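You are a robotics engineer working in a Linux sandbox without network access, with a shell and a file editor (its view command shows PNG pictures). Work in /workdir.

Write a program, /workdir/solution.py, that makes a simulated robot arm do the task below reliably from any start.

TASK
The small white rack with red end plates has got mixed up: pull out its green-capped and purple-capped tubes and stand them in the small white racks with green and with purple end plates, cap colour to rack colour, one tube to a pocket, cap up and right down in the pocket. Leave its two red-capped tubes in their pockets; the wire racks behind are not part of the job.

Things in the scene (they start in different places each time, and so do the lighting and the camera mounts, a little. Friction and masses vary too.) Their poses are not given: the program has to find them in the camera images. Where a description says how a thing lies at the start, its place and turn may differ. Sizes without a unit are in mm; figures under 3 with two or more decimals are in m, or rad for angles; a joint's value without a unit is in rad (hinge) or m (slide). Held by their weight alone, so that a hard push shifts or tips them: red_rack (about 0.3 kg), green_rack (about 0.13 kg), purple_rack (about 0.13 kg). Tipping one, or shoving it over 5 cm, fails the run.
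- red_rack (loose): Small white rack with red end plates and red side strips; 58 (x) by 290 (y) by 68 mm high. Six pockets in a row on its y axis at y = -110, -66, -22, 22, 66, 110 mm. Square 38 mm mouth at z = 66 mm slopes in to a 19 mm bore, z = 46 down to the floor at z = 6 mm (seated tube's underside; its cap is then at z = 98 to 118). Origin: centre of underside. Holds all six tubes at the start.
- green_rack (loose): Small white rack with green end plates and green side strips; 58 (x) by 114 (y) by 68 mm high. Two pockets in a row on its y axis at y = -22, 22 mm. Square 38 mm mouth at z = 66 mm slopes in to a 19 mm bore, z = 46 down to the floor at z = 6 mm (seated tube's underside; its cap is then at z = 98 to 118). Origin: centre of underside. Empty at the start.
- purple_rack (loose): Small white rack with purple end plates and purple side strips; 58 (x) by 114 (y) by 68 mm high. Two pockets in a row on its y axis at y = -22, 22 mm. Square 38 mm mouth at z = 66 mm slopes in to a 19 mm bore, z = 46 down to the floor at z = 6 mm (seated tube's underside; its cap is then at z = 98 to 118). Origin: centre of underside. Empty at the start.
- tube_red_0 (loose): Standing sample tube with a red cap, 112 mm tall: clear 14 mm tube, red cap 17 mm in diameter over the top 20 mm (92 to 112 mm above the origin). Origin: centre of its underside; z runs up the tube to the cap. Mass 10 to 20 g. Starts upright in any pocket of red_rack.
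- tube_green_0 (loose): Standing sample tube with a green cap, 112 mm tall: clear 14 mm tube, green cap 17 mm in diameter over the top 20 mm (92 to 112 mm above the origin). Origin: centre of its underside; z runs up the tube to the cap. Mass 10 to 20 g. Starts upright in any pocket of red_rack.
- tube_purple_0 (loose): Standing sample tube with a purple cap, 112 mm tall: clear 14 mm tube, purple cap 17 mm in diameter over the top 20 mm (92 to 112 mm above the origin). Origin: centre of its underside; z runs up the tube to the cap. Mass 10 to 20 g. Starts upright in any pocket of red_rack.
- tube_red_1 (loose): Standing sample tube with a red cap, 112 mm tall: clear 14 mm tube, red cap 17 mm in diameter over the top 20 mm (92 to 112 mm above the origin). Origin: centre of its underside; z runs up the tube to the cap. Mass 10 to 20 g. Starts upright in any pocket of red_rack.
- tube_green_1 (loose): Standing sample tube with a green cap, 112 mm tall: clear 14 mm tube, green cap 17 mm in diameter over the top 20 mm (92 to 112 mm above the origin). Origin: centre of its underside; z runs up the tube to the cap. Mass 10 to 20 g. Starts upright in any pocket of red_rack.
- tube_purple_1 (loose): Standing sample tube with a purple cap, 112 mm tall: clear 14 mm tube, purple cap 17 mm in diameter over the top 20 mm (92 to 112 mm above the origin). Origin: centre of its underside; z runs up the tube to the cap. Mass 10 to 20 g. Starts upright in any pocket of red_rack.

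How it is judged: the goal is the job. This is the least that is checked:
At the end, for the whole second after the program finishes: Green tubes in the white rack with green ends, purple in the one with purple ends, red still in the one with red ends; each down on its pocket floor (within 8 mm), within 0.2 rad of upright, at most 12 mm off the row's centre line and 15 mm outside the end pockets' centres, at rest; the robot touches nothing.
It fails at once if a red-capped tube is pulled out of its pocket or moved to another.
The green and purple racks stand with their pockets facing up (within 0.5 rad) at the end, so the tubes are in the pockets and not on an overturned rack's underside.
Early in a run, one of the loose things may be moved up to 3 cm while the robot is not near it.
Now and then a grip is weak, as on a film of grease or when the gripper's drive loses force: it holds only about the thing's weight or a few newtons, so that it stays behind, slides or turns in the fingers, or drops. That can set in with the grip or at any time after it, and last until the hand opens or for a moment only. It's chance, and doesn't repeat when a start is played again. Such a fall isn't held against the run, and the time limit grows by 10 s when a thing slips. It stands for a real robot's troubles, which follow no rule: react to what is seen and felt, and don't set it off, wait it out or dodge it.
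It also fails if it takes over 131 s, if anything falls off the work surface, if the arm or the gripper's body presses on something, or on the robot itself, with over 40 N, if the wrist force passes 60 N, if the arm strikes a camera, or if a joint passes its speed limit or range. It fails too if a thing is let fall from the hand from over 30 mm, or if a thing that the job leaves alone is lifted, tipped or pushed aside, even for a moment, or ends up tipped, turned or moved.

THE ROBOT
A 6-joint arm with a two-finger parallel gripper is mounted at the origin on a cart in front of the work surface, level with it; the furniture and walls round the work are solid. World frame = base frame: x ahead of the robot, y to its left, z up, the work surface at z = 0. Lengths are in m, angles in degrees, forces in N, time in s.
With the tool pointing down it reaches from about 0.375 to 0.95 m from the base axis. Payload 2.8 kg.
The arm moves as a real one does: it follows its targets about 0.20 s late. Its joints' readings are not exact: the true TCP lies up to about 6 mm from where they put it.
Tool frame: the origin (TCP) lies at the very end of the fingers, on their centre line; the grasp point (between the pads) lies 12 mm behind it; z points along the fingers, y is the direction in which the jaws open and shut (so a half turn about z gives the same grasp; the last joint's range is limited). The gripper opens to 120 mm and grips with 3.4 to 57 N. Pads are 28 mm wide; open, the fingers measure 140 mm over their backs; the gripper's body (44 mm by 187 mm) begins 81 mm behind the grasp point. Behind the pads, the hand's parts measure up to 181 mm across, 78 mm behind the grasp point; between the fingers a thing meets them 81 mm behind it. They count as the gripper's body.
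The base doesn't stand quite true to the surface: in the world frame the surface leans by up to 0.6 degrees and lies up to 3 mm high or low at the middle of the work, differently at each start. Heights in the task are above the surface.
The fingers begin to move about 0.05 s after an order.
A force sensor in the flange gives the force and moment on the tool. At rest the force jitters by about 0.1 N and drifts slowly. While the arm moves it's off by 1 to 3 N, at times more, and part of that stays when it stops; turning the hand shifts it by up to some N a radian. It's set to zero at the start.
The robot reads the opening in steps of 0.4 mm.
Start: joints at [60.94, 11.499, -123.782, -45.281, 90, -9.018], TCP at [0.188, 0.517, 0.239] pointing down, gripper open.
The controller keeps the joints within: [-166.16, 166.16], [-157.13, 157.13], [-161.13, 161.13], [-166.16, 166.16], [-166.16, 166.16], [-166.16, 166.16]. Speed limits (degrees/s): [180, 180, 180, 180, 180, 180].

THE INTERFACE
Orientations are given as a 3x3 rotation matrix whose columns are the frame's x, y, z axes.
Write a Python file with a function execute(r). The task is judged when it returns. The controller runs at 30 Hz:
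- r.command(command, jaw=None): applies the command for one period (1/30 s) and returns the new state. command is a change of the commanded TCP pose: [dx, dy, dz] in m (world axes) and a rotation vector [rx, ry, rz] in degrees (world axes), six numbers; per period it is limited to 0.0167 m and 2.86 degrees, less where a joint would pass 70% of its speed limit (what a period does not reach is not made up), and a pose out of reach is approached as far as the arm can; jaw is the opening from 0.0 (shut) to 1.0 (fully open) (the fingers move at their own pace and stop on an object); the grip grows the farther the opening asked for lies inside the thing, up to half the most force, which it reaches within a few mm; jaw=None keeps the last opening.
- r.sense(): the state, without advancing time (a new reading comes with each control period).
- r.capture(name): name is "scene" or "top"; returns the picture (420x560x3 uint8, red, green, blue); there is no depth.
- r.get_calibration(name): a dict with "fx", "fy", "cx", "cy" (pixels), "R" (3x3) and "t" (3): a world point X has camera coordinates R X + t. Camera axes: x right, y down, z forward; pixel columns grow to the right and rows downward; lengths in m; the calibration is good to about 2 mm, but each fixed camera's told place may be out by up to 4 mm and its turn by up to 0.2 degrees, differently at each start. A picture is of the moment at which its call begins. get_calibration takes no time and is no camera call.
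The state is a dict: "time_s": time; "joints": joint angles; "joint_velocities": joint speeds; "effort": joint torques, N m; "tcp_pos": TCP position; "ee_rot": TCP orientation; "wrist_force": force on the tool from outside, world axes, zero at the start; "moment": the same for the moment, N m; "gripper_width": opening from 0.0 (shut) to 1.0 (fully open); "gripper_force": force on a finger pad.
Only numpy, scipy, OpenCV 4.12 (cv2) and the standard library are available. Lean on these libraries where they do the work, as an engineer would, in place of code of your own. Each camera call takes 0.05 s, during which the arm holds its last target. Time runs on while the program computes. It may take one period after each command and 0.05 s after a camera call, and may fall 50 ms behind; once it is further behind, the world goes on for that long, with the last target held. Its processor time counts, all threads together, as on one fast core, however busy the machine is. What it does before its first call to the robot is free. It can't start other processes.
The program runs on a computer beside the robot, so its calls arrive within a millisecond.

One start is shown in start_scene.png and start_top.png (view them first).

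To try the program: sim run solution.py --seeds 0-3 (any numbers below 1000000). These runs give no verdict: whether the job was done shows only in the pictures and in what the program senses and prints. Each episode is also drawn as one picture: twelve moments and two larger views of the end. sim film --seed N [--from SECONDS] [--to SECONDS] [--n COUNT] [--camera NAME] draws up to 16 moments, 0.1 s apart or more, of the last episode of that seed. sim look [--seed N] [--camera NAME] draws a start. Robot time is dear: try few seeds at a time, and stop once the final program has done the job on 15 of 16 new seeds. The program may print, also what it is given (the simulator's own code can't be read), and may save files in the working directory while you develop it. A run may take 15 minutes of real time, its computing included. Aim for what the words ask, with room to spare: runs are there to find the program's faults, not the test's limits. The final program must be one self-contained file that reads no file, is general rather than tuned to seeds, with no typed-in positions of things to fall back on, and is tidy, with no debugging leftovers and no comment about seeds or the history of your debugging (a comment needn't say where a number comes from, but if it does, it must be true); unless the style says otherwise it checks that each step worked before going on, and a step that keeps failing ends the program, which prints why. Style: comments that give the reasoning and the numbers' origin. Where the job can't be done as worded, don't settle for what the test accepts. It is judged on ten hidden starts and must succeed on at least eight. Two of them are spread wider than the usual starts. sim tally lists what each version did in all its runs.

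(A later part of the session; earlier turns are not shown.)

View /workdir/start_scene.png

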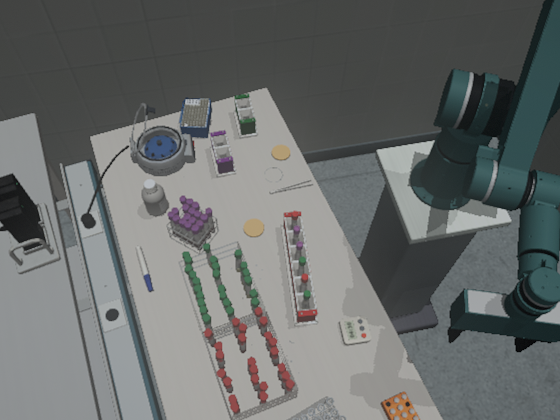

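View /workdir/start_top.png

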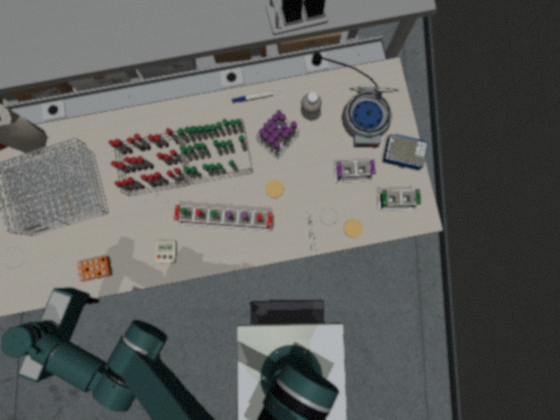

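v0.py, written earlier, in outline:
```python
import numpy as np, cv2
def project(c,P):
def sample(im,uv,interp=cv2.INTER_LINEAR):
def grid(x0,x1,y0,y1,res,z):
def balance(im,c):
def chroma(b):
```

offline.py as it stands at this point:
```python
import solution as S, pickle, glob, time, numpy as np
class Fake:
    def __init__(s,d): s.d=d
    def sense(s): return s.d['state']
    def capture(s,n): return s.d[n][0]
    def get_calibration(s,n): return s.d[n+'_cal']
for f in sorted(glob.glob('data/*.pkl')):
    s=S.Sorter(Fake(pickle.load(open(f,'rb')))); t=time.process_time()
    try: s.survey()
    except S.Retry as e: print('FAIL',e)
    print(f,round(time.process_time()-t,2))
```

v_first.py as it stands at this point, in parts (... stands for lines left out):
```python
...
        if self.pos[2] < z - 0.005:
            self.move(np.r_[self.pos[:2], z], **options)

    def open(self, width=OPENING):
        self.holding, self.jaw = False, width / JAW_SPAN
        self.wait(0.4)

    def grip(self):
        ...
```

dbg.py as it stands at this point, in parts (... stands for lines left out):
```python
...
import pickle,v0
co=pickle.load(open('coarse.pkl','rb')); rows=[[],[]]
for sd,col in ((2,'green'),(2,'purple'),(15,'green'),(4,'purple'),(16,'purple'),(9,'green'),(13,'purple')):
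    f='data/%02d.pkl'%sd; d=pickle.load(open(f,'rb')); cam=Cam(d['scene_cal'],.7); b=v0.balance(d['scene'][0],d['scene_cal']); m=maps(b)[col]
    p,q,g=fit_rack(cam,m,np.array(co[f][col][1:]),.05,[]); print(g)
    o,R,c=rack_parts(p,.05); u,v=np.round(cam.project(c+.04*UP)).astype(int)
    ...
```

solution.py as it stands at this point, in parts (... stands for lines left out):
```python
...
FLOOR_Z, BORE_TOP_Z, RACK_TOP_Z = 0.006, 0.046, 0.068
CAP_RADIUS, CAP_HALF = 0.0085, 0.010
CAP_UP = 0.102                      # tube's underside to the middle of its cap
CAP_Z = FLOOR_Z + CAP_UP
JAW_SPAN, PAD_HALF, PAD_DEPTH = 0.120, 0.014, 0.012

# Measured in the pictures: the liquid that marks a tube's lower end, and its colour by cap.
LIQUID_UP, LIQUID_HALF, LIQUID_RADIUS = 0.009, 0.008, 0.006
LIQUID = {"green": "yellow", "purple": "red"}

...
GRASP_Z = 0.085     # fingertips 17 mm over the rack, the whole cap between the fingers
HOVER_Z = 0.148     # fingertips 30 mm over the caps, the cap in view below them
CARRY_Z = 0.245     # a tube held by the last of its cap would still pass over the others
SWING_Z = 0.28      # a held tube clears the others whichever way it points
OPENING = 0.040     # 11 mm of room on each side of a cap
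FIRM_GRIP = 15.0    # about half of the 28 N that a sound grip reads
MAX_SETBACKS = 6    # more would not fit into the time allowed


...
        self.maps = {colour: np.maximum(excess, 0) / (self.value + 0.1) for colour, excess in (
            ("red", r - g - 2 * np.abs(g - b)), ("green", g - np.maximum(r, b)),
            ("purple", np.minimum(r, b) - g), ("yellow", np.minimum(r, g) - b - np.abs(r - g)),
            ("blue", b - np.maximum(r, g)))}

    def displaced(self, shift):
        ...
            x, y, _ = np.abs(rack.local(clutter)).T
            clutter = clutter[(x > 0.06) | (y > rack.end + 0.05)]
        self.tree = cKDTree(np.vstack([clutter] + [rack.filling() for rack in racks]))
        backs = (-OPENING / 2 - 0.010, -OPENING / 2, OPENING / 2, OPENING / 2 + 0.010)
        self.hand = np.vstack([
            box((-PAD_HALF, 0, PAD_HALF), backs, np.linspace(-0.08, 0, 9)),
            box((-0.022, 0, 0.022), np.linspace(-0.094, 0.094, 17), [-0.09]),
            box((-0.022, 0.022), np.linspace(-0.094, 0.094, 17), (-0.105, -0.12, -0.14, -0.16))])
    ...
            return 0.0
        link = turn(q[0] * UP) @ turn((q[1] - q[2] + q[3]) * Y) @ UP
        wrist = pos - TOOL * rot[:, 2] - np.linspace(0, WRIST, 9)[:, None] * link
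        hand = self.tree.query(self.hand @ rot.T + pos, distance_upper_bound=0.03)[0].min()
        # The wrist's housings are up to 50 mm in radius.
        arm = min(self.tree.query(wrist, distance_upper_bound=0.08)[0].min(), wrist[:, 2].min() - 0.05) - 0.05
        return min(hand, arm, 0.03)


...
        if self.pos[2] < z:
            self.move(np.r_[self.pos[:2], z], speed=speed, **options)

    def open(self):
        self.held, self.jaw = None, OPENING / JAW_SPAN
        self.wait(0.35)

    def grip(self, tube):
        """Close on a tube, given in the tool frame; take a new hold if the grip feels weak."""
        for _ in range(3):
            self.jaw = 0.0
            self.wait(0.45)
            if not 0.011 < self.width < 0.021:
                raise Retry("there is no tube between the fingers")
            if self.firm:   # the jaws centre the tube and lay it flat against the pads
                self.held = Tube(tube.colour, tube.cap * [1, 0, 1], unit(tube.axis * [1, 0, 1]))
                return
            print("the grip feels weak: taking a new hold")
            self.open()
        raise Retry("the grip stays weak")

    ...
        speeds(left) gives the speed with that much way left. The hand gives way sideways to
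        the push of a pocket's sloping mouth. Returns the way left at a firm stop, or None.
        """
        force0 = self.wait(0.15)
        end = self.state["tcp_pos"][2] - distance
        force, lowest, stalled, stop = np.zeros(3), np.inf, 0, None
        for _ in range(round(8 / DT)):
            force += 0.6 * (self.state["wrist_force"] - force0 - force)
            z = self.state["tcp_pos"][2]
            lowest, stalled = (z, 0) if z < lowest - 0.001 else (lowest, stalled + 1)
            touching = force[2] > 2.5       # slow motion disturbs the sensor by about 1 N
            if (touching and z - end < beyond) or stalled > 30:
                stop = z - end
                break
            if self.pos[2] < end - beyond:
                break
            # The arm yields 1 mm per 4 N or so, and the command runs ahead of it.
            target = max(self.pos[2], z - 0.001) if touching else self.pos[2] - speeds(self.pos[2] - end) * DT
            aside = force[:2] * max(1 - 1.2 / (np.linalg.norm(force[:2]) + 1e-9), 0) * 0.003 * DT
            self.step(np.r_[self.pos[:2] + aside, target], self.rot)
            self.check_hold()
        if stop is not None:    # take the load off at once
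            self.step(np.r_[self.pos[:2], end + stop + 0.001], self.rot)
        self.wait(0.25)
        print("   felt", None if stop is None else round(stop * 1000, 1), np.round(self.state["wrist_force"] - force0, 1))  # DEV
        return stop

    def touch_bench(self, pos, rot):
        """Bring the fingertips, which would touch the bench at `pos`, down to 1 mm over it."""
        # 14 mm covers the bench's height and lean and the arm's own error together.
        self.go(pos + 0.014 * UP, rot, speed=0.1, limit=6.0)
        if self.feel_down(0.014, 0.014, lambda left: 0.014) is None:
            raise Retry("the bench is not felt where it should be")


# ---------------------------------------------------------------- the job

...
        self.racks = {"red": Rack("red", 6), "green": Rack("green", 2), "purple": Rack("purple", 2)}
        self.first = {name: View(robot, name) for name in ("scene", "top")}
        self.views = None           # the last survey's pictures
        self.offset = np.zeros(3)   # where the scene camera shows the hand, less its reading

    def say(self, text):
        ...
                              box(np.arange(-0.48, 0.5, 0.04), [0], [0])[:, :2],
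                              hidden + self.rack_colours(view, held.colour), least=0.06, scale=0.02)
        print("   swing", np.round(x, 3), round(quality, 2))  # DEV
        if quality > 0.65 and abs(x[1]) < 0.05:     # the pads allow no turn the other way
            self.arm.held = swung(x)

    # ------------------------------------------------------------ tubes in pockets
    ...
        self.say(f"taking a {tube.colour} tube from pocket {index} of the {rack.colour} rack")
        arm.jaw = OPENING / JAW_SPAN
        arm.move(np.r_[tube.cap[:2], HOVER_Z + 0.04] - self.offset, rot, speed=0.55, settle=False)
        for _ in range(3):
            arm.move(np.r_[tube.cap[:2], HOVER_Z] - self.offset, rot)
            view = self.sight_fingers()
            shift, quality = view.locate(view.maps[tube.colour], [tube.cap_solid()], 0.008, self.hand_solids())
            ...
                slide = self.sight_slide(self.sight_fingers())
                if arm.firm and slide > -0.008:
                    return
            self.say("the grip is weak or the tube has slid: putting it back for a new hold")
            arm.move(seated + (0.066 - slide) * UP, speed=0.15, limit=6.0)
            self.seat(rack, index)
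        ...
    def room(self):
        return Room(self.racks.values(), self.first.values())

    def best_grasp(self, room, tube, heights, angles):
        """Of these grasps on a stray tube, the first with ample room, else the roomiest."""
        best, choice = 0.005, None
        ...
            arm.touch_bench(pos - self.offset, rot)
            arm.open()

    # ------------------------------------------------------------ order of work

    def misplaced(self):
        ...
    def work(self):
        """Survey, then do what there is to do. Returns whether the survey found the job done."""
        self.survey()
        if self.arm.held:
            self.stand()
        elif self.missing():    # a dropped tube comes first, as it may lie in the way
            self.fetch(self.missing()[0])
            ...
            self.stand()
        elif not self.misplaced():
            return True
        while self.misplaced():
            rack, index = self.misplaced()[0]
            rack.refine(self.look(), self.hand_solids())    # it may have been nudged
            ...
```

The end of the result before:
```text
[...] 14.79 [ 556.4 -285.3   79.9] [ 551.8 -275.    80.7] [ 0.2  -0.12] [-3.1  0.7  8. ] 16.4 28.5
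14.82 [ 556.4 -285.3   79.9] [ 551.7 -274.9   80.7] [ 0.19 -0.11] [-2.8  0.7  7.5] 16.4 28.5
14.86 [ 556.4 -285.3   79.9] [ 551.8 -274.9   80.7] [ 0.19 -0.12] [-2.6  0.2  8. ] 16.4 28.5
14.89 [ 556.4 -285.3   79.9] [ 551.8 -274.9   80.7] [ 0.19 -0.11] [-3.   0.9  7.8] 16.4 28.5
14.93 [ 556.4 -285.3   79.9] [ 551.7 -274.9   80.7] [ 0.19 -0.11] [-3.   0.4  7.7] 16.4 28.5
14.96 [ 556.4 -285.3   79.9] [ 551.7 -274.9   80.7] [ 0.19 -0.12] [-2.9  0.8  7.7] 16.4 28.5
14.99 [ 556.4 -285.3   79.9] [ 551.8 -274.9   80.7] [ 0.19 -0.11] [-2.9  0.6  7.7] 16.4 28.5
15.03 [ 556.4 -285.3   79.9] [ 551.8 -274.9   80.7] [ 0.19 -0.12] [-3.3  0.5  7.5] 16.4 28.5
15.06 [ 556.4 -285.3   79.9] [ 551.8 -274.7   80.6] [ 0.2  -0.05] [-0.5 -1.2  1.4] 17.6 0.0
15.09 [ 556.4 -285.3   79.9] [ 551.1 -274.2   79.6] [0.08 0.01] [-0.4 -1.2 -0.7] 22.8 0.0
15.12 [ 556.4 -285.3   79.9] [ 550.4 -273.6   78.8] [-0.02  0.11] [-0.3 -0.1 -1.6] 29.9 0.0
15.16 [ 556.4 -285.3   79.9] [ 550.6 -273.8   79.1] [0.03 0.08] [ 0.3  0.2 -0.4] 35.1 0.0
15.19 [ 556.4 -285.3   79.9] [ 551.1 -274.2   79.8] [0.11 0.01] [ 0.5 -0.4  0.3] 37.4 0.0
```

```bash
cd /workdir; python3 - <<'E'
import pickle,numpy as np,cv2
from v0 import project
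log,pics,cal=pickle.load(open('rec/s4.pkl','rb')); T=[]
for n,s,p in pics:
    if n=='scene' and (s['time_s']==0 and not T or 14<s['time_s']<29.5):
        u,v=np.round(project(cal[n],np.array([.49,-.13,0]))); T.append(cv2.resize(cv2.getRectSubPix(p,(91,91),(u,v)),None,fx=5,fy=5,interpolation=cv2.INTER_CUBIC))
cv2.imwrite('/tmp/a.png',np.hstack(T)[...,::-1])
E
```

View /tmp/a.png

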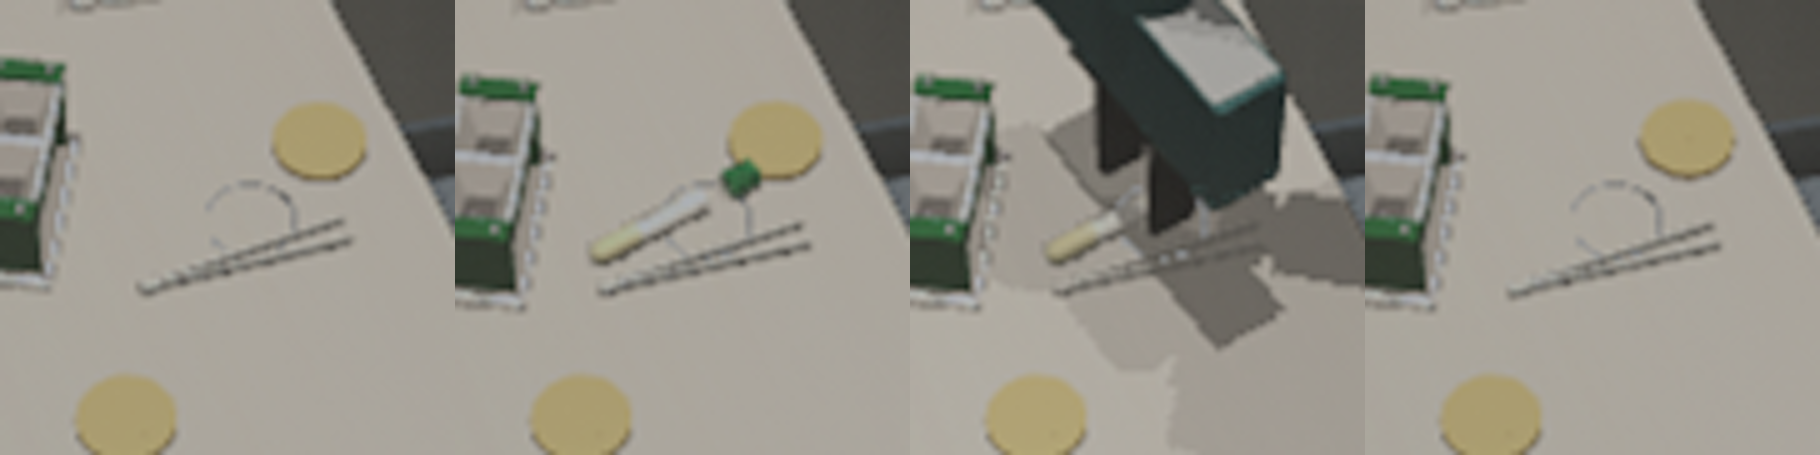

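```bash
cd /workdir; python3 - <<'E'
s=open('solution.py').read()
def rep(a,b):
    global s
    assert s.count(a)==1,(s.count(a),a); s=s.replace(a,b)
def between(a,b,new):
    global s
    i=s.index(a); j=s.index(b,i); s=s[:i]+new+s[j:]
rep("= 0.009, 0.008, 0.006","= 0.010, 0.009, 0.006")
rep("FIRM_GRIP =","BENCH_OPENING = 0.033   # 8 mm on each side, to stay off whatever lies beside a dropped tube\nFIRM_GRIP =")
rep("""        backs = (-OPENING / 2 - 0.010, -OPENING / 2, OPENING / 2, OPENING / 2 + 0.010)
""","""        # Flat things (coasters, tweezers) differ from the bench round them in both pictures.
        points = plane(np.arange(0.3, 0.9, 0.003), np.arange(-0.55, 0.65, 0.003), 0.003)
        marked = []
        for view, contrast in zip(first_views, (0.12, 0.05)):   # the top camera is the blurrier
            level = cv2.medianBlur(np.clip(view.value * 170, 0, 255).astype(np.uint8), 9) / 170
            odd = (np.abs(view.value - level) > contrast) | (view.maps["orange"] > 0.15)
            marked.append(view.sample(odd.astype(np.uint8), points))
        # The top camera's picture is given 9 mm of slack for the cameras' disagreement.
        self.flat = cKDTree(points[(marked[0] & cv2.dilate(marked[1], np.ones((7, 7)))) > 0])
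        backs = np.array([-1, -1, 1, 1]) * (BENCH_OPENING / 2 + np.array([0.010, 0, 0, 0.010]))
""")
rep("""("blue", b - np.maximum(r, g)))}""","""("blue", b - np.maximum(r, g)), ("orange", np.minimum(r, g) - b))}""")
rep("box((-PAD_HALF, 0, PAD_HALF), backs,","box(np.linspace(-PAD_HALF, PAD_HALF, 5), backs,")
rep("""        hand = self.tree.query(self.hand @ rot.T + pos, distance_upper_bound=0.03)[0].min()
""","""        points = self.hand @ rot.T + pos
        hand = self.tree.query(points, distance_upper_bound=0.03)[0].min()
        # A mark on the bench may be only a stain, so it counts as a tight fit, never as none.
        flat = max(self.flat.query(points, distance_upper_bound=0.03)[0].min(), 0.0055)
""")
rep("return min(hand, arm, 0.03)","return min(hand, flat, arm, 0.03)")
rep("""    def open(self):
        self.held, self.jaw = None, OPENING / JAW_SPAN
""","""    def open(self, width=OPENING):
        self.held, self.jaw = None, width / JAW_SPAN
""")
rep("""        for _ in range(3):
            self.jaw = 0.0
""","""        width = self.width
        for _ in range(3):
            self.jaw = 0.0
""")
rep("""new hold")
            self.open()""","""new hold")
            self.open(width)""")
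between("        force0 = self.wait(0.15)","    def touch_bench",'''        force0 = self.wait(0.15)
        self.pos = self.state["tcp_pos"]
        end = self.pos[2] - distance
        force, lowest, stalled, stop = np.zeros(3), np.inf, 0, None
        for _ in range(round(8 / DT)):
            force += 0.6 * (self.state["wrist_force"] - force0 - force)
            z = self.state["tcp_pos"][2]
            lowest, stalled = (z, 0) if z < lowest - 0.001 else (lowest, stalled + 1)
            touching = force[2] > 2.5       # slow motion disturbs the sensor by about 1 N
            if (touching and z - end < beyond) or stalled > 30:
                stop = z - end
                break
            if self.pos[2] < end - beyond:
                break
            # The arm yields 1 mm to about 4 N: on a touch the command's lead is cut to that.
            target = max(self.pos[2], z - 0.001) if touching else self.pos[2] - speeds(self.pos[2] - end) * DT
            # 3 mm/s per N, beyond the 1.2 N that may be sensor error, is stable with the lag.
            aside = force[:2] * max(1 - 1.2 / (np.linalg.norm(force[:2]) + 1e-9), 0) * 0.003 * DT
            self.step(np.r_[self.pos[:2] + aside, target], self.rot)
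            self.check_hold()
        if stop is not None:    # take the load off at once
            self.step(np.r_[self.pos[:2], end + stop + 0.002], self.rot)
        self.wait(0.25)
        for _ in range(4):      # the joints' friction may keep some of it on
            if self.state["wrist_force"][2] - force0[2] < 2.5:
                break
            self.step(self.pos + 0.001 * UP, self.rot)
            self.wait(0.2)
        print("   felt", None if stop is None else round(stop * 1000, 1), np.round(self.state["wrist_force"] - force0, 1), round((self.state["tcp_pos"][2] - end) * 1000, 1))  # DEV
        return stop

''')
between("    def touch_bench","\n\n# ------",'''    def touch_bench(self, pos, rot):
        """Bring the fingertips, which would touch the bench at `pos`, down to just over it."""
        # 12 mm covers the bench's height and lean and the arm's own error together.
        self.go(pos + 0.012 * UP, rot, speed=0.1, limit=6.0)
        if self.feel_down(self.pos[2] - pos[2], 0.012, lambda left: 0.010) is None:
            raise Retry("the bench is not felt where it should be")
''')
rep("""        if quality > 0.65 and abs(x[1]) < 0.05:     # the pads allow no turn the other way
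""","""        # The measurement scatters by up to 0.04 rad, and the pads allow no turn the other way.
        if quality > 0.65 and abs(x[0]) > 0.045 and abs(x[1]) < 0.05:
""")
between("    def best_grasp","    # ------------------------------------------------------------ order",'''    def clear_place(self, tube, grasp):
        """The nearest place on bare bench where the tube can be laid for a standing grasp."""
        room, top = self.room(), self.views[1]
        middles = box(np.arange(0.42, 0.68, 0.02), np.arange(-0.35, 0.4, 0.02), [CAP_RADIUS])
        around = box(*[np.linspace(-0.07, 0.07, 9)] * 2, [-CAP_RADIUS])
        # The floor beyond the bench's edge is much darker than the bench.
        middles = middles[(top.sample(top.value, middles[:, None] + around) > 0.7).mean(1) > 0.8]
        middles = middles[np.argsort(np.linalg.norm(middles - tube.at(MIDDLE), axis=1))]
        for margin, middle, axis in itertools.product((0.022, 0.012), middles, (-Y, Y, X)):
            laid = Tube(tube.colour, middle + (CAP_UP - MIDDLE) * axis, axis)
            line = [laid.at(height) for height in np.linspace(0, 2 * MIDDLE, 9)]
            if (room.tree.query(line)[0].min() > 0.03 and room.flat.query(line)[0].min() > margin + 0.005
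                    and room.clearance(*grasp_pose(laid, *grasp)[:2]) > margin
                    and room.standing_grasp(laid, margin)[0] >= margin):
                return laid
        raise GiveUp(f"there is no room to lay the {tube.colour} tube down for a new hold")

    def take_up(self, tube, grasp):
        """Grip a tube that is not in a pocket and lift it off."""
        arm = self.arm
        pos, rot, on_bench = grasp_pose(tube, *grasp)
        arm.jaw, self.grasp = BENCH_OPENING / JAW_SPAN, grasp
        arm.move(np.r_[pos[:2], CARRY_Z - 0.03] - self.offset, rot, speed=0.55, settle=False)
        arm.move(pos + 0.04 * UP - self.offset, rot, speed=0.2, limit=8.0)
        self.sight_fingers()
        if on_bench:
            arm.touch_bench(pos - self.offset, rot)
            # The touch has given the hand's true height over the bench.
            arm.grip(tube.relative_to(np.r_[self.hand()[0][:2], pos[2] + 0.001], rot))
        else:
            arm.go(pos - self.offset, rot, speed=0.05, limit=6.0)
            arm.grip(tube.relative_to(*self.hand()))
        arm.rise(arm.pos[2] + 0.03, speed=0.08, settle=False)
        arm.rise(CARRY_Z, settle=False)

    def fetch(self, colour):
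        """Pick up a dropped tube: by its cap if there is room, else wherever there is."""
        tube = find_stray(colour, self.views, self.first.values(), self.racks.values())
        self.say(f"a {colour} tube lies at {np.round(tube.cap, 3)}, pointing {np.round(tube.axis, 2)}")
        room = self.room()
        clear, grasp = room.standing_grasp(tube, 0.012)
        if clear < 0.008:
            other = room.best_grasp(tube, (MIDDLE, 0.075, 0.037, CAP_UP, 0.018), (90, 75, 105, 60, 120, 135), 0.012)
            if other[0] > clear:
                clear, grasp = other
        print("   grasp", round(clear, 4), grasp)  # DEV
        if clear < 0.005:
            raise GiveUp(f"the hand cannot get at the dropped {colour} tube")
        self.take_up(tube, grasp)

    def regrasp(self):
        """Lay the held tube on clear bench and take it again by its cap."""
        arm = self.arm
        tube = self.clear_place(arm.held.moved(*self.hand()), self.grasp)
        self.say(f"laying it down at {np.round(tube.cap, 3)} for a hold on its cap")
        pos, rot, _ = grasp_pose(tube, *self.grasp)
        arm.move(np.r_[pos[:2], CARRY_Z - 0.03] - self.offset, rot, settle=False)
        arm.move(pos + 0.04 * UP - self.offset, rot, speed=0.25, settle=False)
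        arm.touch_bench(pos - self.offset, rot)
        arm.open(BENCH_OPENING)
        arm.rise(CARRY_Z - 0.03)
        view = self.look()
        shift, quality = view.locate(view.maps[tube.colour], [tube.cap_solid()], 0.012, self.hand_solids())
        print("   laid", np.round(shift * 1000, 1), round(quality, 2))  # DEV
        tube = tube._replace(cap=view.at_height(tube.cap + shift, CAP_RADIUS))
        clear, grasp = self.room().standing_grasp(tube, 0.012)
        if quality < 0.6 or clear < 0.005:
            raise Retry("the tube is not where it was laid")
        self.take_up(tube, grasp)

''')
rep("""        return min(hand, flat, arm, 0.03)
""",'''        return min(hand, flat, arm, 0.03)

    def best_grasp(self, tube, heights, degrees, ample):
        """Of these grasps on a stray tube, the first with ample clearance, else the roomiest.
        Returns the clearance and the grasp."""
        best, choice = 0.0, None
        for angle, height, flip in itertools.product(np.radians(degrees), heights, (1, -1)):
            pos, rot, _ = grasp_pose(tube, height, angle, flip)
            if -rot[2, 2] > np.cos(np.radians(47)):     # tilted more, the hand's body nears the bench
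                clear = min(self.clearance(pos, rot), self.clearance(np.r_[pos[:2], CARRY_Z], rot), ample)
                if clear > best:
                    best, choice = clear, (height, angle, flip)
        return best, choice

    def standing_grasp(self, tube, ample):
        """A grasp on the cap from which the tube can be turned upright."""
        return self.best_grasp(tube, [CAP_UP], (0, 15, 30, 45, MAX_LEAN), ample)
''')
rep("SWING_Z = 0.28      # a held tube clears the others whichever way it points\n","")
rep("CAP_Z = FLOOR_Z","MIDDLE = 0.056                      # half the tube's length\nCAP_Z = FLOOR_Z")
rep("MAX_SETBACKS =","MAX_LEAN = 52       # degrees; leaning more over a pocket, the hand's body nears the caps\nMAX_SETBACKS =")
between("        if self.arm.held:\n            self.stand()","        while self.misplaced","""        if not (self.arm.held or self.missing() or self.misplaced()):
            return True
        if not self.arm.held and self.missing():    # a dropped tube may lie in the way, so it is first
            self.fetch(self.missing()[0])
        if self.arm.held:
            if -self.arm.held.axis[2] < np.cos(np.radians(MAX_LEAN + 5)):
                self.regrasp()
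            self.stand()
""")
rep("        self.offset = np.zeros(3) ","        self.grasp = None           # how the last dropped tube was taken up\n        self.offset = np.zeros(3) ")
open('solution.py','w').write(s)
E
python3 - <<'E'
import solution as S,pickle,numpy as np,cv2,time
from offline import Fake
T=[]
for k in (4,11,2,6):
    s=S.Sorter(Fake(pickle.load(open('data/%02d.pkl'%k,'rb')))); s.survey(); t=time.process_time(); r=s.room(); t1=time.process_time()
    im=cv2.resize(s.robot.d['top'][0],None,fx=3,fy=3); v=s.first['top']
    for p,c in ((r.tree.data,(255,0,0)),(r.flat.data,(0,255,255))):
        for u in (v.project(p*[1,1,0])*3+1).astype(int): cv2.circle(im,tuple(u.tolist()),1,c,-1)
    for g in ((.056,np.pi/2,1),(.056,np.pi/2,-1)):
        try: print('ROOM',s.clear_place(S.Tube('green',np.array([.5,-.1,0]),S.X),g),t1-t,time.process_time()-t1)
        except Exception as e: print('ROOM',e)
    T.append(im[300:850,450:1380])
cv2.imwrite('/tmp/a.png',np.vstack([np.hstack(T[:2]),np.hstack(T[2:])])[...,::-1])
E
```

View /tmp/a.png

```text
   search red 0.75
   rack red [ 0.4642  0.0526 -0.1798] 0.93
     pockets red [0.96 1.   0.98 0.91 1.   0.97]
   rack red [ 0.4551  0.0528 -0.1773] 0.93
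     pockets red [0.96 1.   0.97 0.91 1.   0.96]
   search green 0.92
   rack green [ 0.6154 -0.0206  0.2228] 0.9
     pockets green [0.04 0.  ]
   rack green [ 0.6071 -0.0188  0.2248] 0.9
     pockets green [0.04 0.  ]
   search purple 0.93
   rack purple [ 0.5354 -0.3584 -0.4947] 0.93
     pockets purple [0. 0.]
   rack purple [ 0.5272 -0.3556 -0.4947] 0.94
     pockets purple [0. 0.]
  0.2 s: red rack ['purple', 'red', 'green', 'purple', 'red', 'green'], green rack [None, None], purple rack [None, None]
data/00.pkl 0.95
   search red 0.86
   rack red [0.3866 0.2818 0.1609] 0.81
     pockets red [0.98 0.95 0.99 1.   0.99 1.  ]
   rack red [0.3942 0.2801 0.1652] 0.91
     pockets red [0.98 0.95 0.99 1.   0.97 0.99]
   search green 0.87
   rack green [ 0.5945 -0.0391 -0.0877] 0.92
     pockets green [0. 0.]
   rack green [ 0.6024 -0.039  -0.084 ] 0.93
     pockets green [0. 0.]
   search purple 0.94
   rack purple [ 0.5375 -0.2415  0.0451] 0.93
     pockets purple [0.07 0.  ]
   rack purple [ 0.545  -0.2409  0.0409] 0.95
     pockets purple [0. 0.]
  0.2 s: red rack ['green', 'purple', 'purple', 'green', 'red', 'red'], green rack [None, None], purple rack [None, None]
data/01.pkl 0.96
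   search red 0.96
   rack red [ 0.4454  0.1376 -0.1492] 0.94
     pockets red [1.   0.96 0.96 1.   0.98 0.98]
   rack red [ 0.4436  0.144  -0.1446] 0.92
     pockets red [0.82 0.96 0.96 1.   0.97 0.97]
   search green 0.89
   rack green [ 0.6323 -0.0922 -0.4533] 0.9
     pockets green [0. 0.]
   rack green [ 0.6302 -0.0819 -0.4421] 0.92
     pockets green [0. 0.]
   search purple 0.88
   rack purple [ 0.5113 -0.3415 -0.3448] 0.92
     pockets purple [0. 0.]
   rack purple [ 0.5112 -0.328  -0.3465] 0.95
     pockets purple [0. 0.]
  0.2 s: red rack ['red', 'purple', 'purple', 'red', 'green', 'green'], green rack [None, None], purple rack [None, None]
data/02.pkl 0.91
   search red 0.86
   rack red [0.4619 0.1062 0.028 ] 0.96
     pockets red [0.99 0.96 1.   1.   0.97 0.98]
   rack red [0.4656 0.109  0.0282] 0.95
     pockets red [0.99 0.96 1.   1.   0.98 0.98]
   search green 0.86
   rack green [ 0.6526 -0.1151 -0.3339] 0.94
     pockets green [0.02 0.  ]
   rack green [ 0.6568 -0.1133 -0.3371] 0.92
     pockets green [0. 0.]
   search purple 0.95
   rack purple [ 0.5547 -0.3062  0.0157] 0.93
     pockets purple [0. 0.]
   rack purple [ 0.5588 -0.3035  0.0077] 0.96
     pockets purple [0. 0.]
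  0.2 s: red rack ['purple', 'green', 'red', 'red', 'purple', 'green'], green rack [None, None], purple rack [None, None]
data/03.pkl 0.93
   search red 0.8
   rack red [ 0.4836  0.2389 -0.1574] 0.95
     pockets red [0.96 0.97 0.99 1.   1.   0.98]
   rack red [ 0.4855  0.2347 -0.1471] 0.92
     pockets red [0.97 0.96 0.99 1.   1.   0.89]
   search green 0.94
   rack green [ 0.6045 -0.1627 -0.3321] 0.88
     pockets green [0. 0.]
   rack green [ 0.6091 -0.1684 -0.317 ] 0.9
     pockets green [0. 0.]
   search purple 0.85
   rack purple [ 0.5172 -0.3614 -0.0227] 0.93
     pockets purple [0.23 0.  ]
   rack purple [ 0.5231 -0.3703 -0.0219] 0.92
     pockets purple [0. 0.]
  0.2 s: red rack ['green', 'purple', 'purple', 'red', 'red', 'green'], green rack [None, None], purple rack [None, None]
data/04.pkl 0.96
   search red 0.9
   rack red [ 0.4491  0.2957 -0.0799] 0.92
     pockets red [0.99 0.93 1.   0.99 1.   0.9 ]
   rack red [ 0.4519  0.2928 -0.0736] 0.93
     pockets red [0.99 0.93 0.99 0.98 0.99 0.87]
   search green 0.95
   rack green [ 0.5343 -0.33   -0.4581] 0.84
     pockets green [0. 0.]
   rack green [ 0.5421 -0.3308 -0.4462] 0.92
     pockets green [0. 0.]
   search purple 0.85
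   rack purple [ 0.6324 -0.1932 -0.2692] 0.95
     pockets purple [0.11 0.  ]
   rack purple [ 0.6406 -0.194  -0.2536] 0.95
     pockets purple [0. 0.]
  0.2 s: red rack ['purple', 'green', 'red', 'purple', 'red', 'green'], green rack [None, None], purple rack [None, None]
data/05.pkl 0.95
   search red 0.88
   rack red [ 0.4749  0.2317 -0.0481] 0.79
     pockets red [0.92 0.97 1.   0.96 0.88 1.  ]
   rack red [ 0.4775  0.2308 -0.0442] 0.92
     pockets red [0.91 0.97 1.   0.96 0.87 1.  ]
   search green 0.94
   rack green [ 0.5346 -0.1907 -0.1755] 0.92
     pockets green [0. 0.]
   rack green [ 0.5363 -0.1911 -0.165 ] 0.91
     pockets green [0. 0.]
   search purple 0.95
   rack purple [ 0.6696 -0.132   0.3551] 0.96
     pockets purple [0. 0.]
   rack purple [ 0.6724 -0.132   0.3542] 0.93
     pockets purple [0. 0.]
  0.2 s: red rack ['green', 'purple', 'red', 'purple', 'green', 'red'], green rack [None, None], purple rack [None, None]
data/06.pkl 0.94
   search red 0.94
   rack red [ 0.4413  0.1573 -0.0962] 0.89
     pockets red [0.99 0.97 0.96 0.98 0.96 1.  ]
   rack red [ 0.4371  0.1583 -0.0991] 0.91
     pockets red [0.75 0.98 0.96 0.98 0.95 1.  ]
   search green 0.96
   rack green [ 0.5892 -0.0417  0.3162] 0.91
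     pockets green [0. 0.]
   rack green [ 0.585  -0.04    0.3161] 0.91
     pockets green [0. 0.]
   search purple 0.97
   rack purple [ 0.5287 -0.2627 -0.2164] 0.93
     pockets purple [0. 0.]
   rack purple [ 0.5247 -0.2595 -0.2135] 0.93
     pockets purple [0. 0.]
  0.2 s: red rack ['red', 'purple', 'green', 'green', 'purple', 'red'], green rack [None, None], purple rack [None, None]
data/07.pkl 0.94
   search red 0.93
   rack red [0.4708 0.2567 0.098 ] 0.89
     pockets red [1.   0.97 0.96 0.98 1.   1.  ]
   rack red [0.477  0.2576 0.1023] 0.92
     pockets red [0.99 0.96 0.96 0.98 1.   0.99]
   search green 0.94
   rack green [ 0.5598 -0.2849 -0.1151] 0.89
     pockets green [0. 0.]
   rack green [ 0.5671 -0.285  -0.1229] 0.89
     pockets green [0. 0.]
   search purple 0.93
   rack purple [ 0.6379 -0.0825 -0.2595] 0.93
     pockets purple [0.03 0.  ]
   rack purple [ 0.6449 -0.0825 -0.2354] 0.9
     pockets purple [0. 0.]
  0.2 s: red rack ['red', 'green', 'green', 'purple', 'red', 'purple'], green rack [None, None], purple rack [None, None]
data/08.pkl 0.94
   search red 0.83
   rack red [0.5221 0.2117 0.0961] 0.85
     pockets red [0.96 0.97 0.96 1.   0.99 1.  ]
   rack red [0.5167 0.216  0.1013] 0.93
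     pockets red [0.96 0.97 0.96 1.   0.98 1.  ]
   search green 0.96
   rack green [ 0.5617 -0.2619  0.4209] 0.89
     pockets green [0. 0.]
   rack green [ 0.5567 -0.2568  0.4224] 0.92
     pockets green [0. 0.]
   search purple 0.9
   rack purple [ 0.6313 -0.1148 -0.4444] 0.95
     pockets purple [0.01 0.  ]
   rack purple [ 0.6252 -0.1098 -0.4308] 0.93
     pockets purple [0. 0.]
  0.2 s: red rack ['green', 'green', 'purple', 'red', 'purple', 'red'], green rack [None, None], purple rack [None, None]
data/09.pkl 0.94
   search red 0.83
   rack red [ 0.4985  0.1205 -0.1272] 0.96
     pockets red [0.89 0.96 1.   0.96 1.   0.89]
   rack red [ 0.4979  0.121  -0.1279] 0.93
     pockets red [0.89 0.96 1.   0.96 1.   0.89]
   search green 0.96
   rack green [ 0.5817 -0.0963  0.3296] 0.91
     pockets green [0. 0.]
   rack green [ 0.581  -0.0946  0.3409] 0.91
     pockets green [0. 0.]
   search purple 0.84
   rack purple [ 0.5235 -0.3461 -0.1625] 0.93
     pockets purple [0. 0.]
   rack purple [ 0.5237 -0.3449 -0.155 ] 0.94
     pockets purple [0. 0.]
  0.2 s: red rack ['green', 'purple', 'red', 'purple', 'red', 'green'], green rack [None, None], purple rack [None, None]
data/10.pkl 0.92
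   search red 0.92
   rack red [ 0.489   0.0521 -0.168 ] 0.95
     pockets red [0.99 1.   0.98 0.97 0.98 0.99]
   rack red [ 0.4914  0.0529 -0.1697] 0.95
     pockets red [0.82 1.   0.98 0.97 0.98 0.99]
   search green 0.83
   rack green [ 0.5734 -0.2635 -0.3566] 0.9
     pockets green [0. 0.]
   rack green [ 0.5772 -0.2642 -0.3666] 0.95
     pockets green [0. 0.]
   search purple 0.95
   rack purple [ 0.6153 -0.1103  0.0098] 0.93
     pockets purple [0. 0.]
   rack purple [ 0.6186 -0.1098  0.018 ] 0.94
     pockets purple [0. 0.]
  0.2 s: red rack ['red', 'red', 'green', 'purple', 'purple', 'green'], green rack [None, None], purple rack [None, None]
data/11.pkl 0.93
   search red 0.97
   rack red [ 0.3872  0.3155 -0.1202] 0.94
     pockets red [1.   0.94 0.9  0.97 0.99 0.97]
   rack red [ 0.3875  0.3117 -0.1185] 0.93
     pockets red [0.94 0.94 0.91 0.97 0.99 0.98]
   search green 0.89
   rack green [ 0.6397 -0.1184 -0.3741] 0.93
     pockets green [0. 0.]
   rack green [ 0.6401 -0.124  -0.3851] 0.83
     pockets green [0. 0.]
   search purple 0.91
   rack purple [ 0.5355 -0.3467  0.0397] 0.9
     pockets purple [0. 0.]
   rack purple [ 0.5368 -0.3538  0.0418] 0.87
     pockets purple [0. 0.]
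  0.2 s: red rack ['red', 'green', 'purple', 'green', 'red', 'purple'], green rack [None, None], purple rack [None, None]
data/12.pkl 0.96
   search red 0.85
   rack red [ 0.4468  0.1404 -0.0872] 0.95
     pockets red [0.9  1.   0.92 1.   0.94 0.99]
   rack red [ 0.4427  0.14   -0.0873] 0.94
     pockets red [0.9  1.   0.92 1.   0.94 0.99]
   search green 0.85
   rack green [ 0.5675 -0.0307 -0.4998] 0.95
     pockets green [0. 0.]
   rack green [ 0.5638 -0.0302 -0.4945] 0.93
     pockets green [0. 0.]
   search purple 0.95
   rack purple [ 0.4535 -0.2435  0.3037] 0.94
     pockets purple [0. 0.]
   rack purple [ 0.4491 -0.243   0.3157] 0.94
     pockets purple [0. 0.]
  0.2 s: red rack ['purple', 'red', 'green', 'red', 'purple', 'green'], green rack [None, None], purple rack [None, None]
data/13.pkl 0.91
   search red 0.92
   rack red [0.4906 0.2709 0.131 ] 0.95
     pockets red [0.93 0.97 1.   1.   0.96 0.97]
   rack red [0.495  0.2692 0.1311] 0.92
     pockets red [0.93 0.97 1.   1.   0.96 0.97]
   search green 0.9
   rack green [ 0.5403 -0.3176  0.2057] 0.88
     pockets green [0. 0.]
   rack green [ 0.5433 -0.319   0.2105] 0.92
     pockets green [0. 0.]
   search purple 0.94
   rack purple [ 0.5747 -0.1209 -0.4215] 0.92
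     pockets purple [0. 0.]
   rack purple [ 0.5782 -0.1228 -0.4325] 0.94
     pockets purple [0. 0.]
  0.2 s: red rack ['purple', 'green', 'red', 'red', 'purple', 'green'], green rack [None, None], purple rack [None, None]
data/14.pkl 0.92
   search red 0.84
   rack red [ 0.4159  0.3034 -0.1626] 0.94
     pockets red [0.97 0.98 1.   1.   0.85 0.99]
   rack red [ 0.4162  0.3018 -0.1631] 0.92
     pockets red [0.96 0.99 1.   1.   0.86 0.98]
   search green 0.96
   rack green [ 0.4937 -0.3856 -0.1411] 0.86
     pockets green [0. 0.]
   rack green [ 0.4924 -0.3782 -0.1496] 0.93
     pockets green [0. 0.]
   search purple 0.91
   rack purple [ 0.6483 -0.1166  0.3489] 0.94
     pockets purple [0.18 0.  ]
   rack purple [ 0.6487 -0.1134  0.3374] 0.93
     pockets purple [0. 0.]
  0.2 s: red rack ['green', 'purple', 'red', 'red', 'green', 'purple'], green rack [None, None], purple rack [None, None]
data/15.pkl 0.94
   search red 0.93
   rack red [ 0.4186  0.2241 -0.054 ] 0.81
     pockets red [0.97 0.99 1.   1.   0.97 1.  ]
   rack red [ 0.4227  0.2321 -0.0573] 0.94
     pockets red [0.97 0.98 1.   1.   0.97 1.  ]
   search green 0.95
   rack green [ 0.5812 -0.1257  0.3649] 0.91
     pockets green [0. 0.]
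   rack green [ 0.5841 -0.1169  0.35  ] 0.92
     pockets green [0. 0.]
   search purple 0.94
   rack purple [ 0.5196 -0.2595  0.1985] 0.91
     pockets purple [0. 0.]
   rack purple [ 0.5224 -0.2501  0.1905] 0.94
     pockets purple [0. 0.]
  0.2 s: red rack ['purple', 'purple', 'green', 'red', 'green', 'red'], green rack [None, None], purple rack [None, None]
data/16.pkl 0.93
   search red 0.95
   rack red [ 0.4684  0.2095 -0.0523] 0.94
     pockets red [1.   0.96 1.   0.99 0.99 0.96]
   rack red [ 0.4743  0.2071 -0.0416] 0.94
     pockets red [0.92 0.96 0.99 0.99 0.96 0.98]
   search green 0.87
   rack green [ 0.5083 -0.3198  0.1161] 0.9
     pockets green [0. 0.]
   rack green [ 0.5171 -0.3198  0.1131] 0.94
     pockets green [0. 0.]
   search purple 0.94
   rack purple [ 0.5567 -0.1694  0.1006] 0.94
     pockets purple [0. 0.]
   rack purple [ 0.5642 -0.1695  0.106 ] 0.95
     pockets purple [0. 0.]
  0.2 s: red rack ['red', 'green', 'purple', 'red', 'green', 'purple'], green rack [None, None], purple rack [None, None]
data/17.pkl 0.93
   search red 0.8
   rack red [ 0.4836  0.2389 -0.1574] 0.95
     pockets red [0.96 0.97 0.99 1.   1.   0.98]
   rack red [ 0.4855  0.2347 -0.1471] 0.92
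     pockets red [0.97 0.96 0.99 1.   1.   0.89]
   search green 0.94
   rack green [ 0.6045 -0.1627 -0.3321] 0.88
     pockets green [0. 0.]
   rack green [ 0.6091 -0.1684 -0.317 ] 0.9
     pockets green [0. 0.]
   search purple 0.85
   rack purple [ 0.5172 -0.3614 -0.0227] 0.93
     pockets purple [0.23 0.  ]
   rack purple [ 0.5231 -0.3703 -0.0219] 0.92
     pockets purple [0. 0.]
  0.2 s: red rack ['green', 'purple', 'purple', 'red', 'red', 'green'], green rack [None, None], purple rack [None, None]
ROOM Tube(colour='green', cap=array([ 0.46  , -0.056 ,  0.0085]), axis=array([-0., -1., -0.])) 0.03404234199999934 0.07602131000000156
ROOM Tube(colour='green', cap=array([ 0.506 , -0.03  ,  0.0085]), axis=array([1., 0., 0.])) 0.03404234199999934 0.12594784900000278
   search red 0.92
   rack red [ 0.489   0.0521 -0.168 ] 0.95
     pockets red [0.99 1.   0.98 0.97 0.98 0.99]
   rack red [ 0.4914  0.0529 -0.1697] 0.95
     pockets red [0.82 1.   0.98 0.97 0.98 0.99]
   search green 0.83
   rack green [ 0.5734 -0.2635 -0.3566] 0.9
     pockets green [0. 0.]
   rack green [ 0.5772 -0.2642 -0.3666] 0.95
     pockets green [0. 0.]
   search purple 0.95
   rack purple [ 0.6153 -0.1103  0.0098] 0.93
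     pockets purple [0. 0.]
   rack purple [ 0.6186 -0.1098  0.018 ] 0.94
     pockets purple [0. 0.]
  0.2 s: red rack ['red', 'red', 'green', 'purple', 'purple', 'green'], green rack [None, None], purple rack [None, None]
ROOM Tube(colour='green', cap=array([ 0.42  , -0.356 ,  0.0085]), axis=array([-0., -1., -0.])) 0.030120280999998528 0.07474723099999991
ROOM Tube(colour='green', cap=array([ 0.42  , -0.356 ,  0.0085]), axis=array([-0., -1., -0.])) 0.030120280999998528 0.13070638300000326
   search red 0.96
   rack red [ 0.4454  0.1376 -0.1492] 0.94
     pockets red [1.   0.96 0.96 1.   0.98 0.98]
   rack red [ 0.4436  0.144  -0.1446] 0.92
     pockets red [0.82 0.96 0.96 1.   0.97 0.97]
   search green 0.89
   rack green [ 0.6323 -0.0922 -0.4533] 0.9
     pockets green [0. 0.]
   rack green [ 0.6302 -0.0819 -0.4421] 0.92
     pockets green [0. 0.]
   search purple 0.88
   rack purple [ 0.5113 -0.3415 -0.3448] 0.92
     pockets purple [0. 0.]
   rack purple [ 0.5112 -0.328  -0.3465] 0.95
     pockets purple [0. 0.]
  0.2 s: red rack ['red', 'purple', 'purple', 'red', 'green', 'green'], green rack [None, None], purple rack [None, None]
ROOM Tube(colour='green', cap=array([ 0.506 , -0.13  ,  0.0085]), axis=array([1., 0., 0.])) 0.030874482000001535 0.16936802399999706
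ROOM Tube(colour='green', cap=array([ 0.506 , -0.13  ,  0.0085]), axis=array([1., 0., 0.])) 0.030874482000001535 0.3198787619999983
   search red 0.88
   rack red [ 0.4749  0.2317 -0.0481] 0.79
     pockets red [0.92 0.97 1.   0.96 0.88 1.  ]
   rack red [ 0.4775  0.2308 -0.0442] 0.92
     pockets red [0.91 0.97 1.   0.96 0.87 1.  ]
   search green 0.94
   rack green [ 0.5346 -0.1907 -0.1755] 0.92
     pockets green [0. 0.]
   rack green [ 0.5363 -0.1911 -0.165 ] 0.91
     pockets green [0. 0.]
   search purple 0.95
   rack purple [ 0.6696 -0.132   0.3551] 0.96
     pockets purple [0. 0.]
   rack purple [ 0.6724 -0.132   0.3542] 0.93
     pockets purple [0. 0.]
  0.2 s: red rack ['green', 'purple', 'red', 'purple', 'green', 'red'], green rack [None, None], purple rack [None, None]
ROOM Tube(colour='green', cap=array([ 0.46  , -0.376 ,  0.0085]), axis=array([-0., -1., -0.])) 0.031300282000000124 0.1413782029999986
ROOM Tube(colour='green', cap=array([ 0.506 , -0.01  ,  0.0085]), axis=array([1., 0., 0.])) 0.031300282000000124 0.21559173200000004
```

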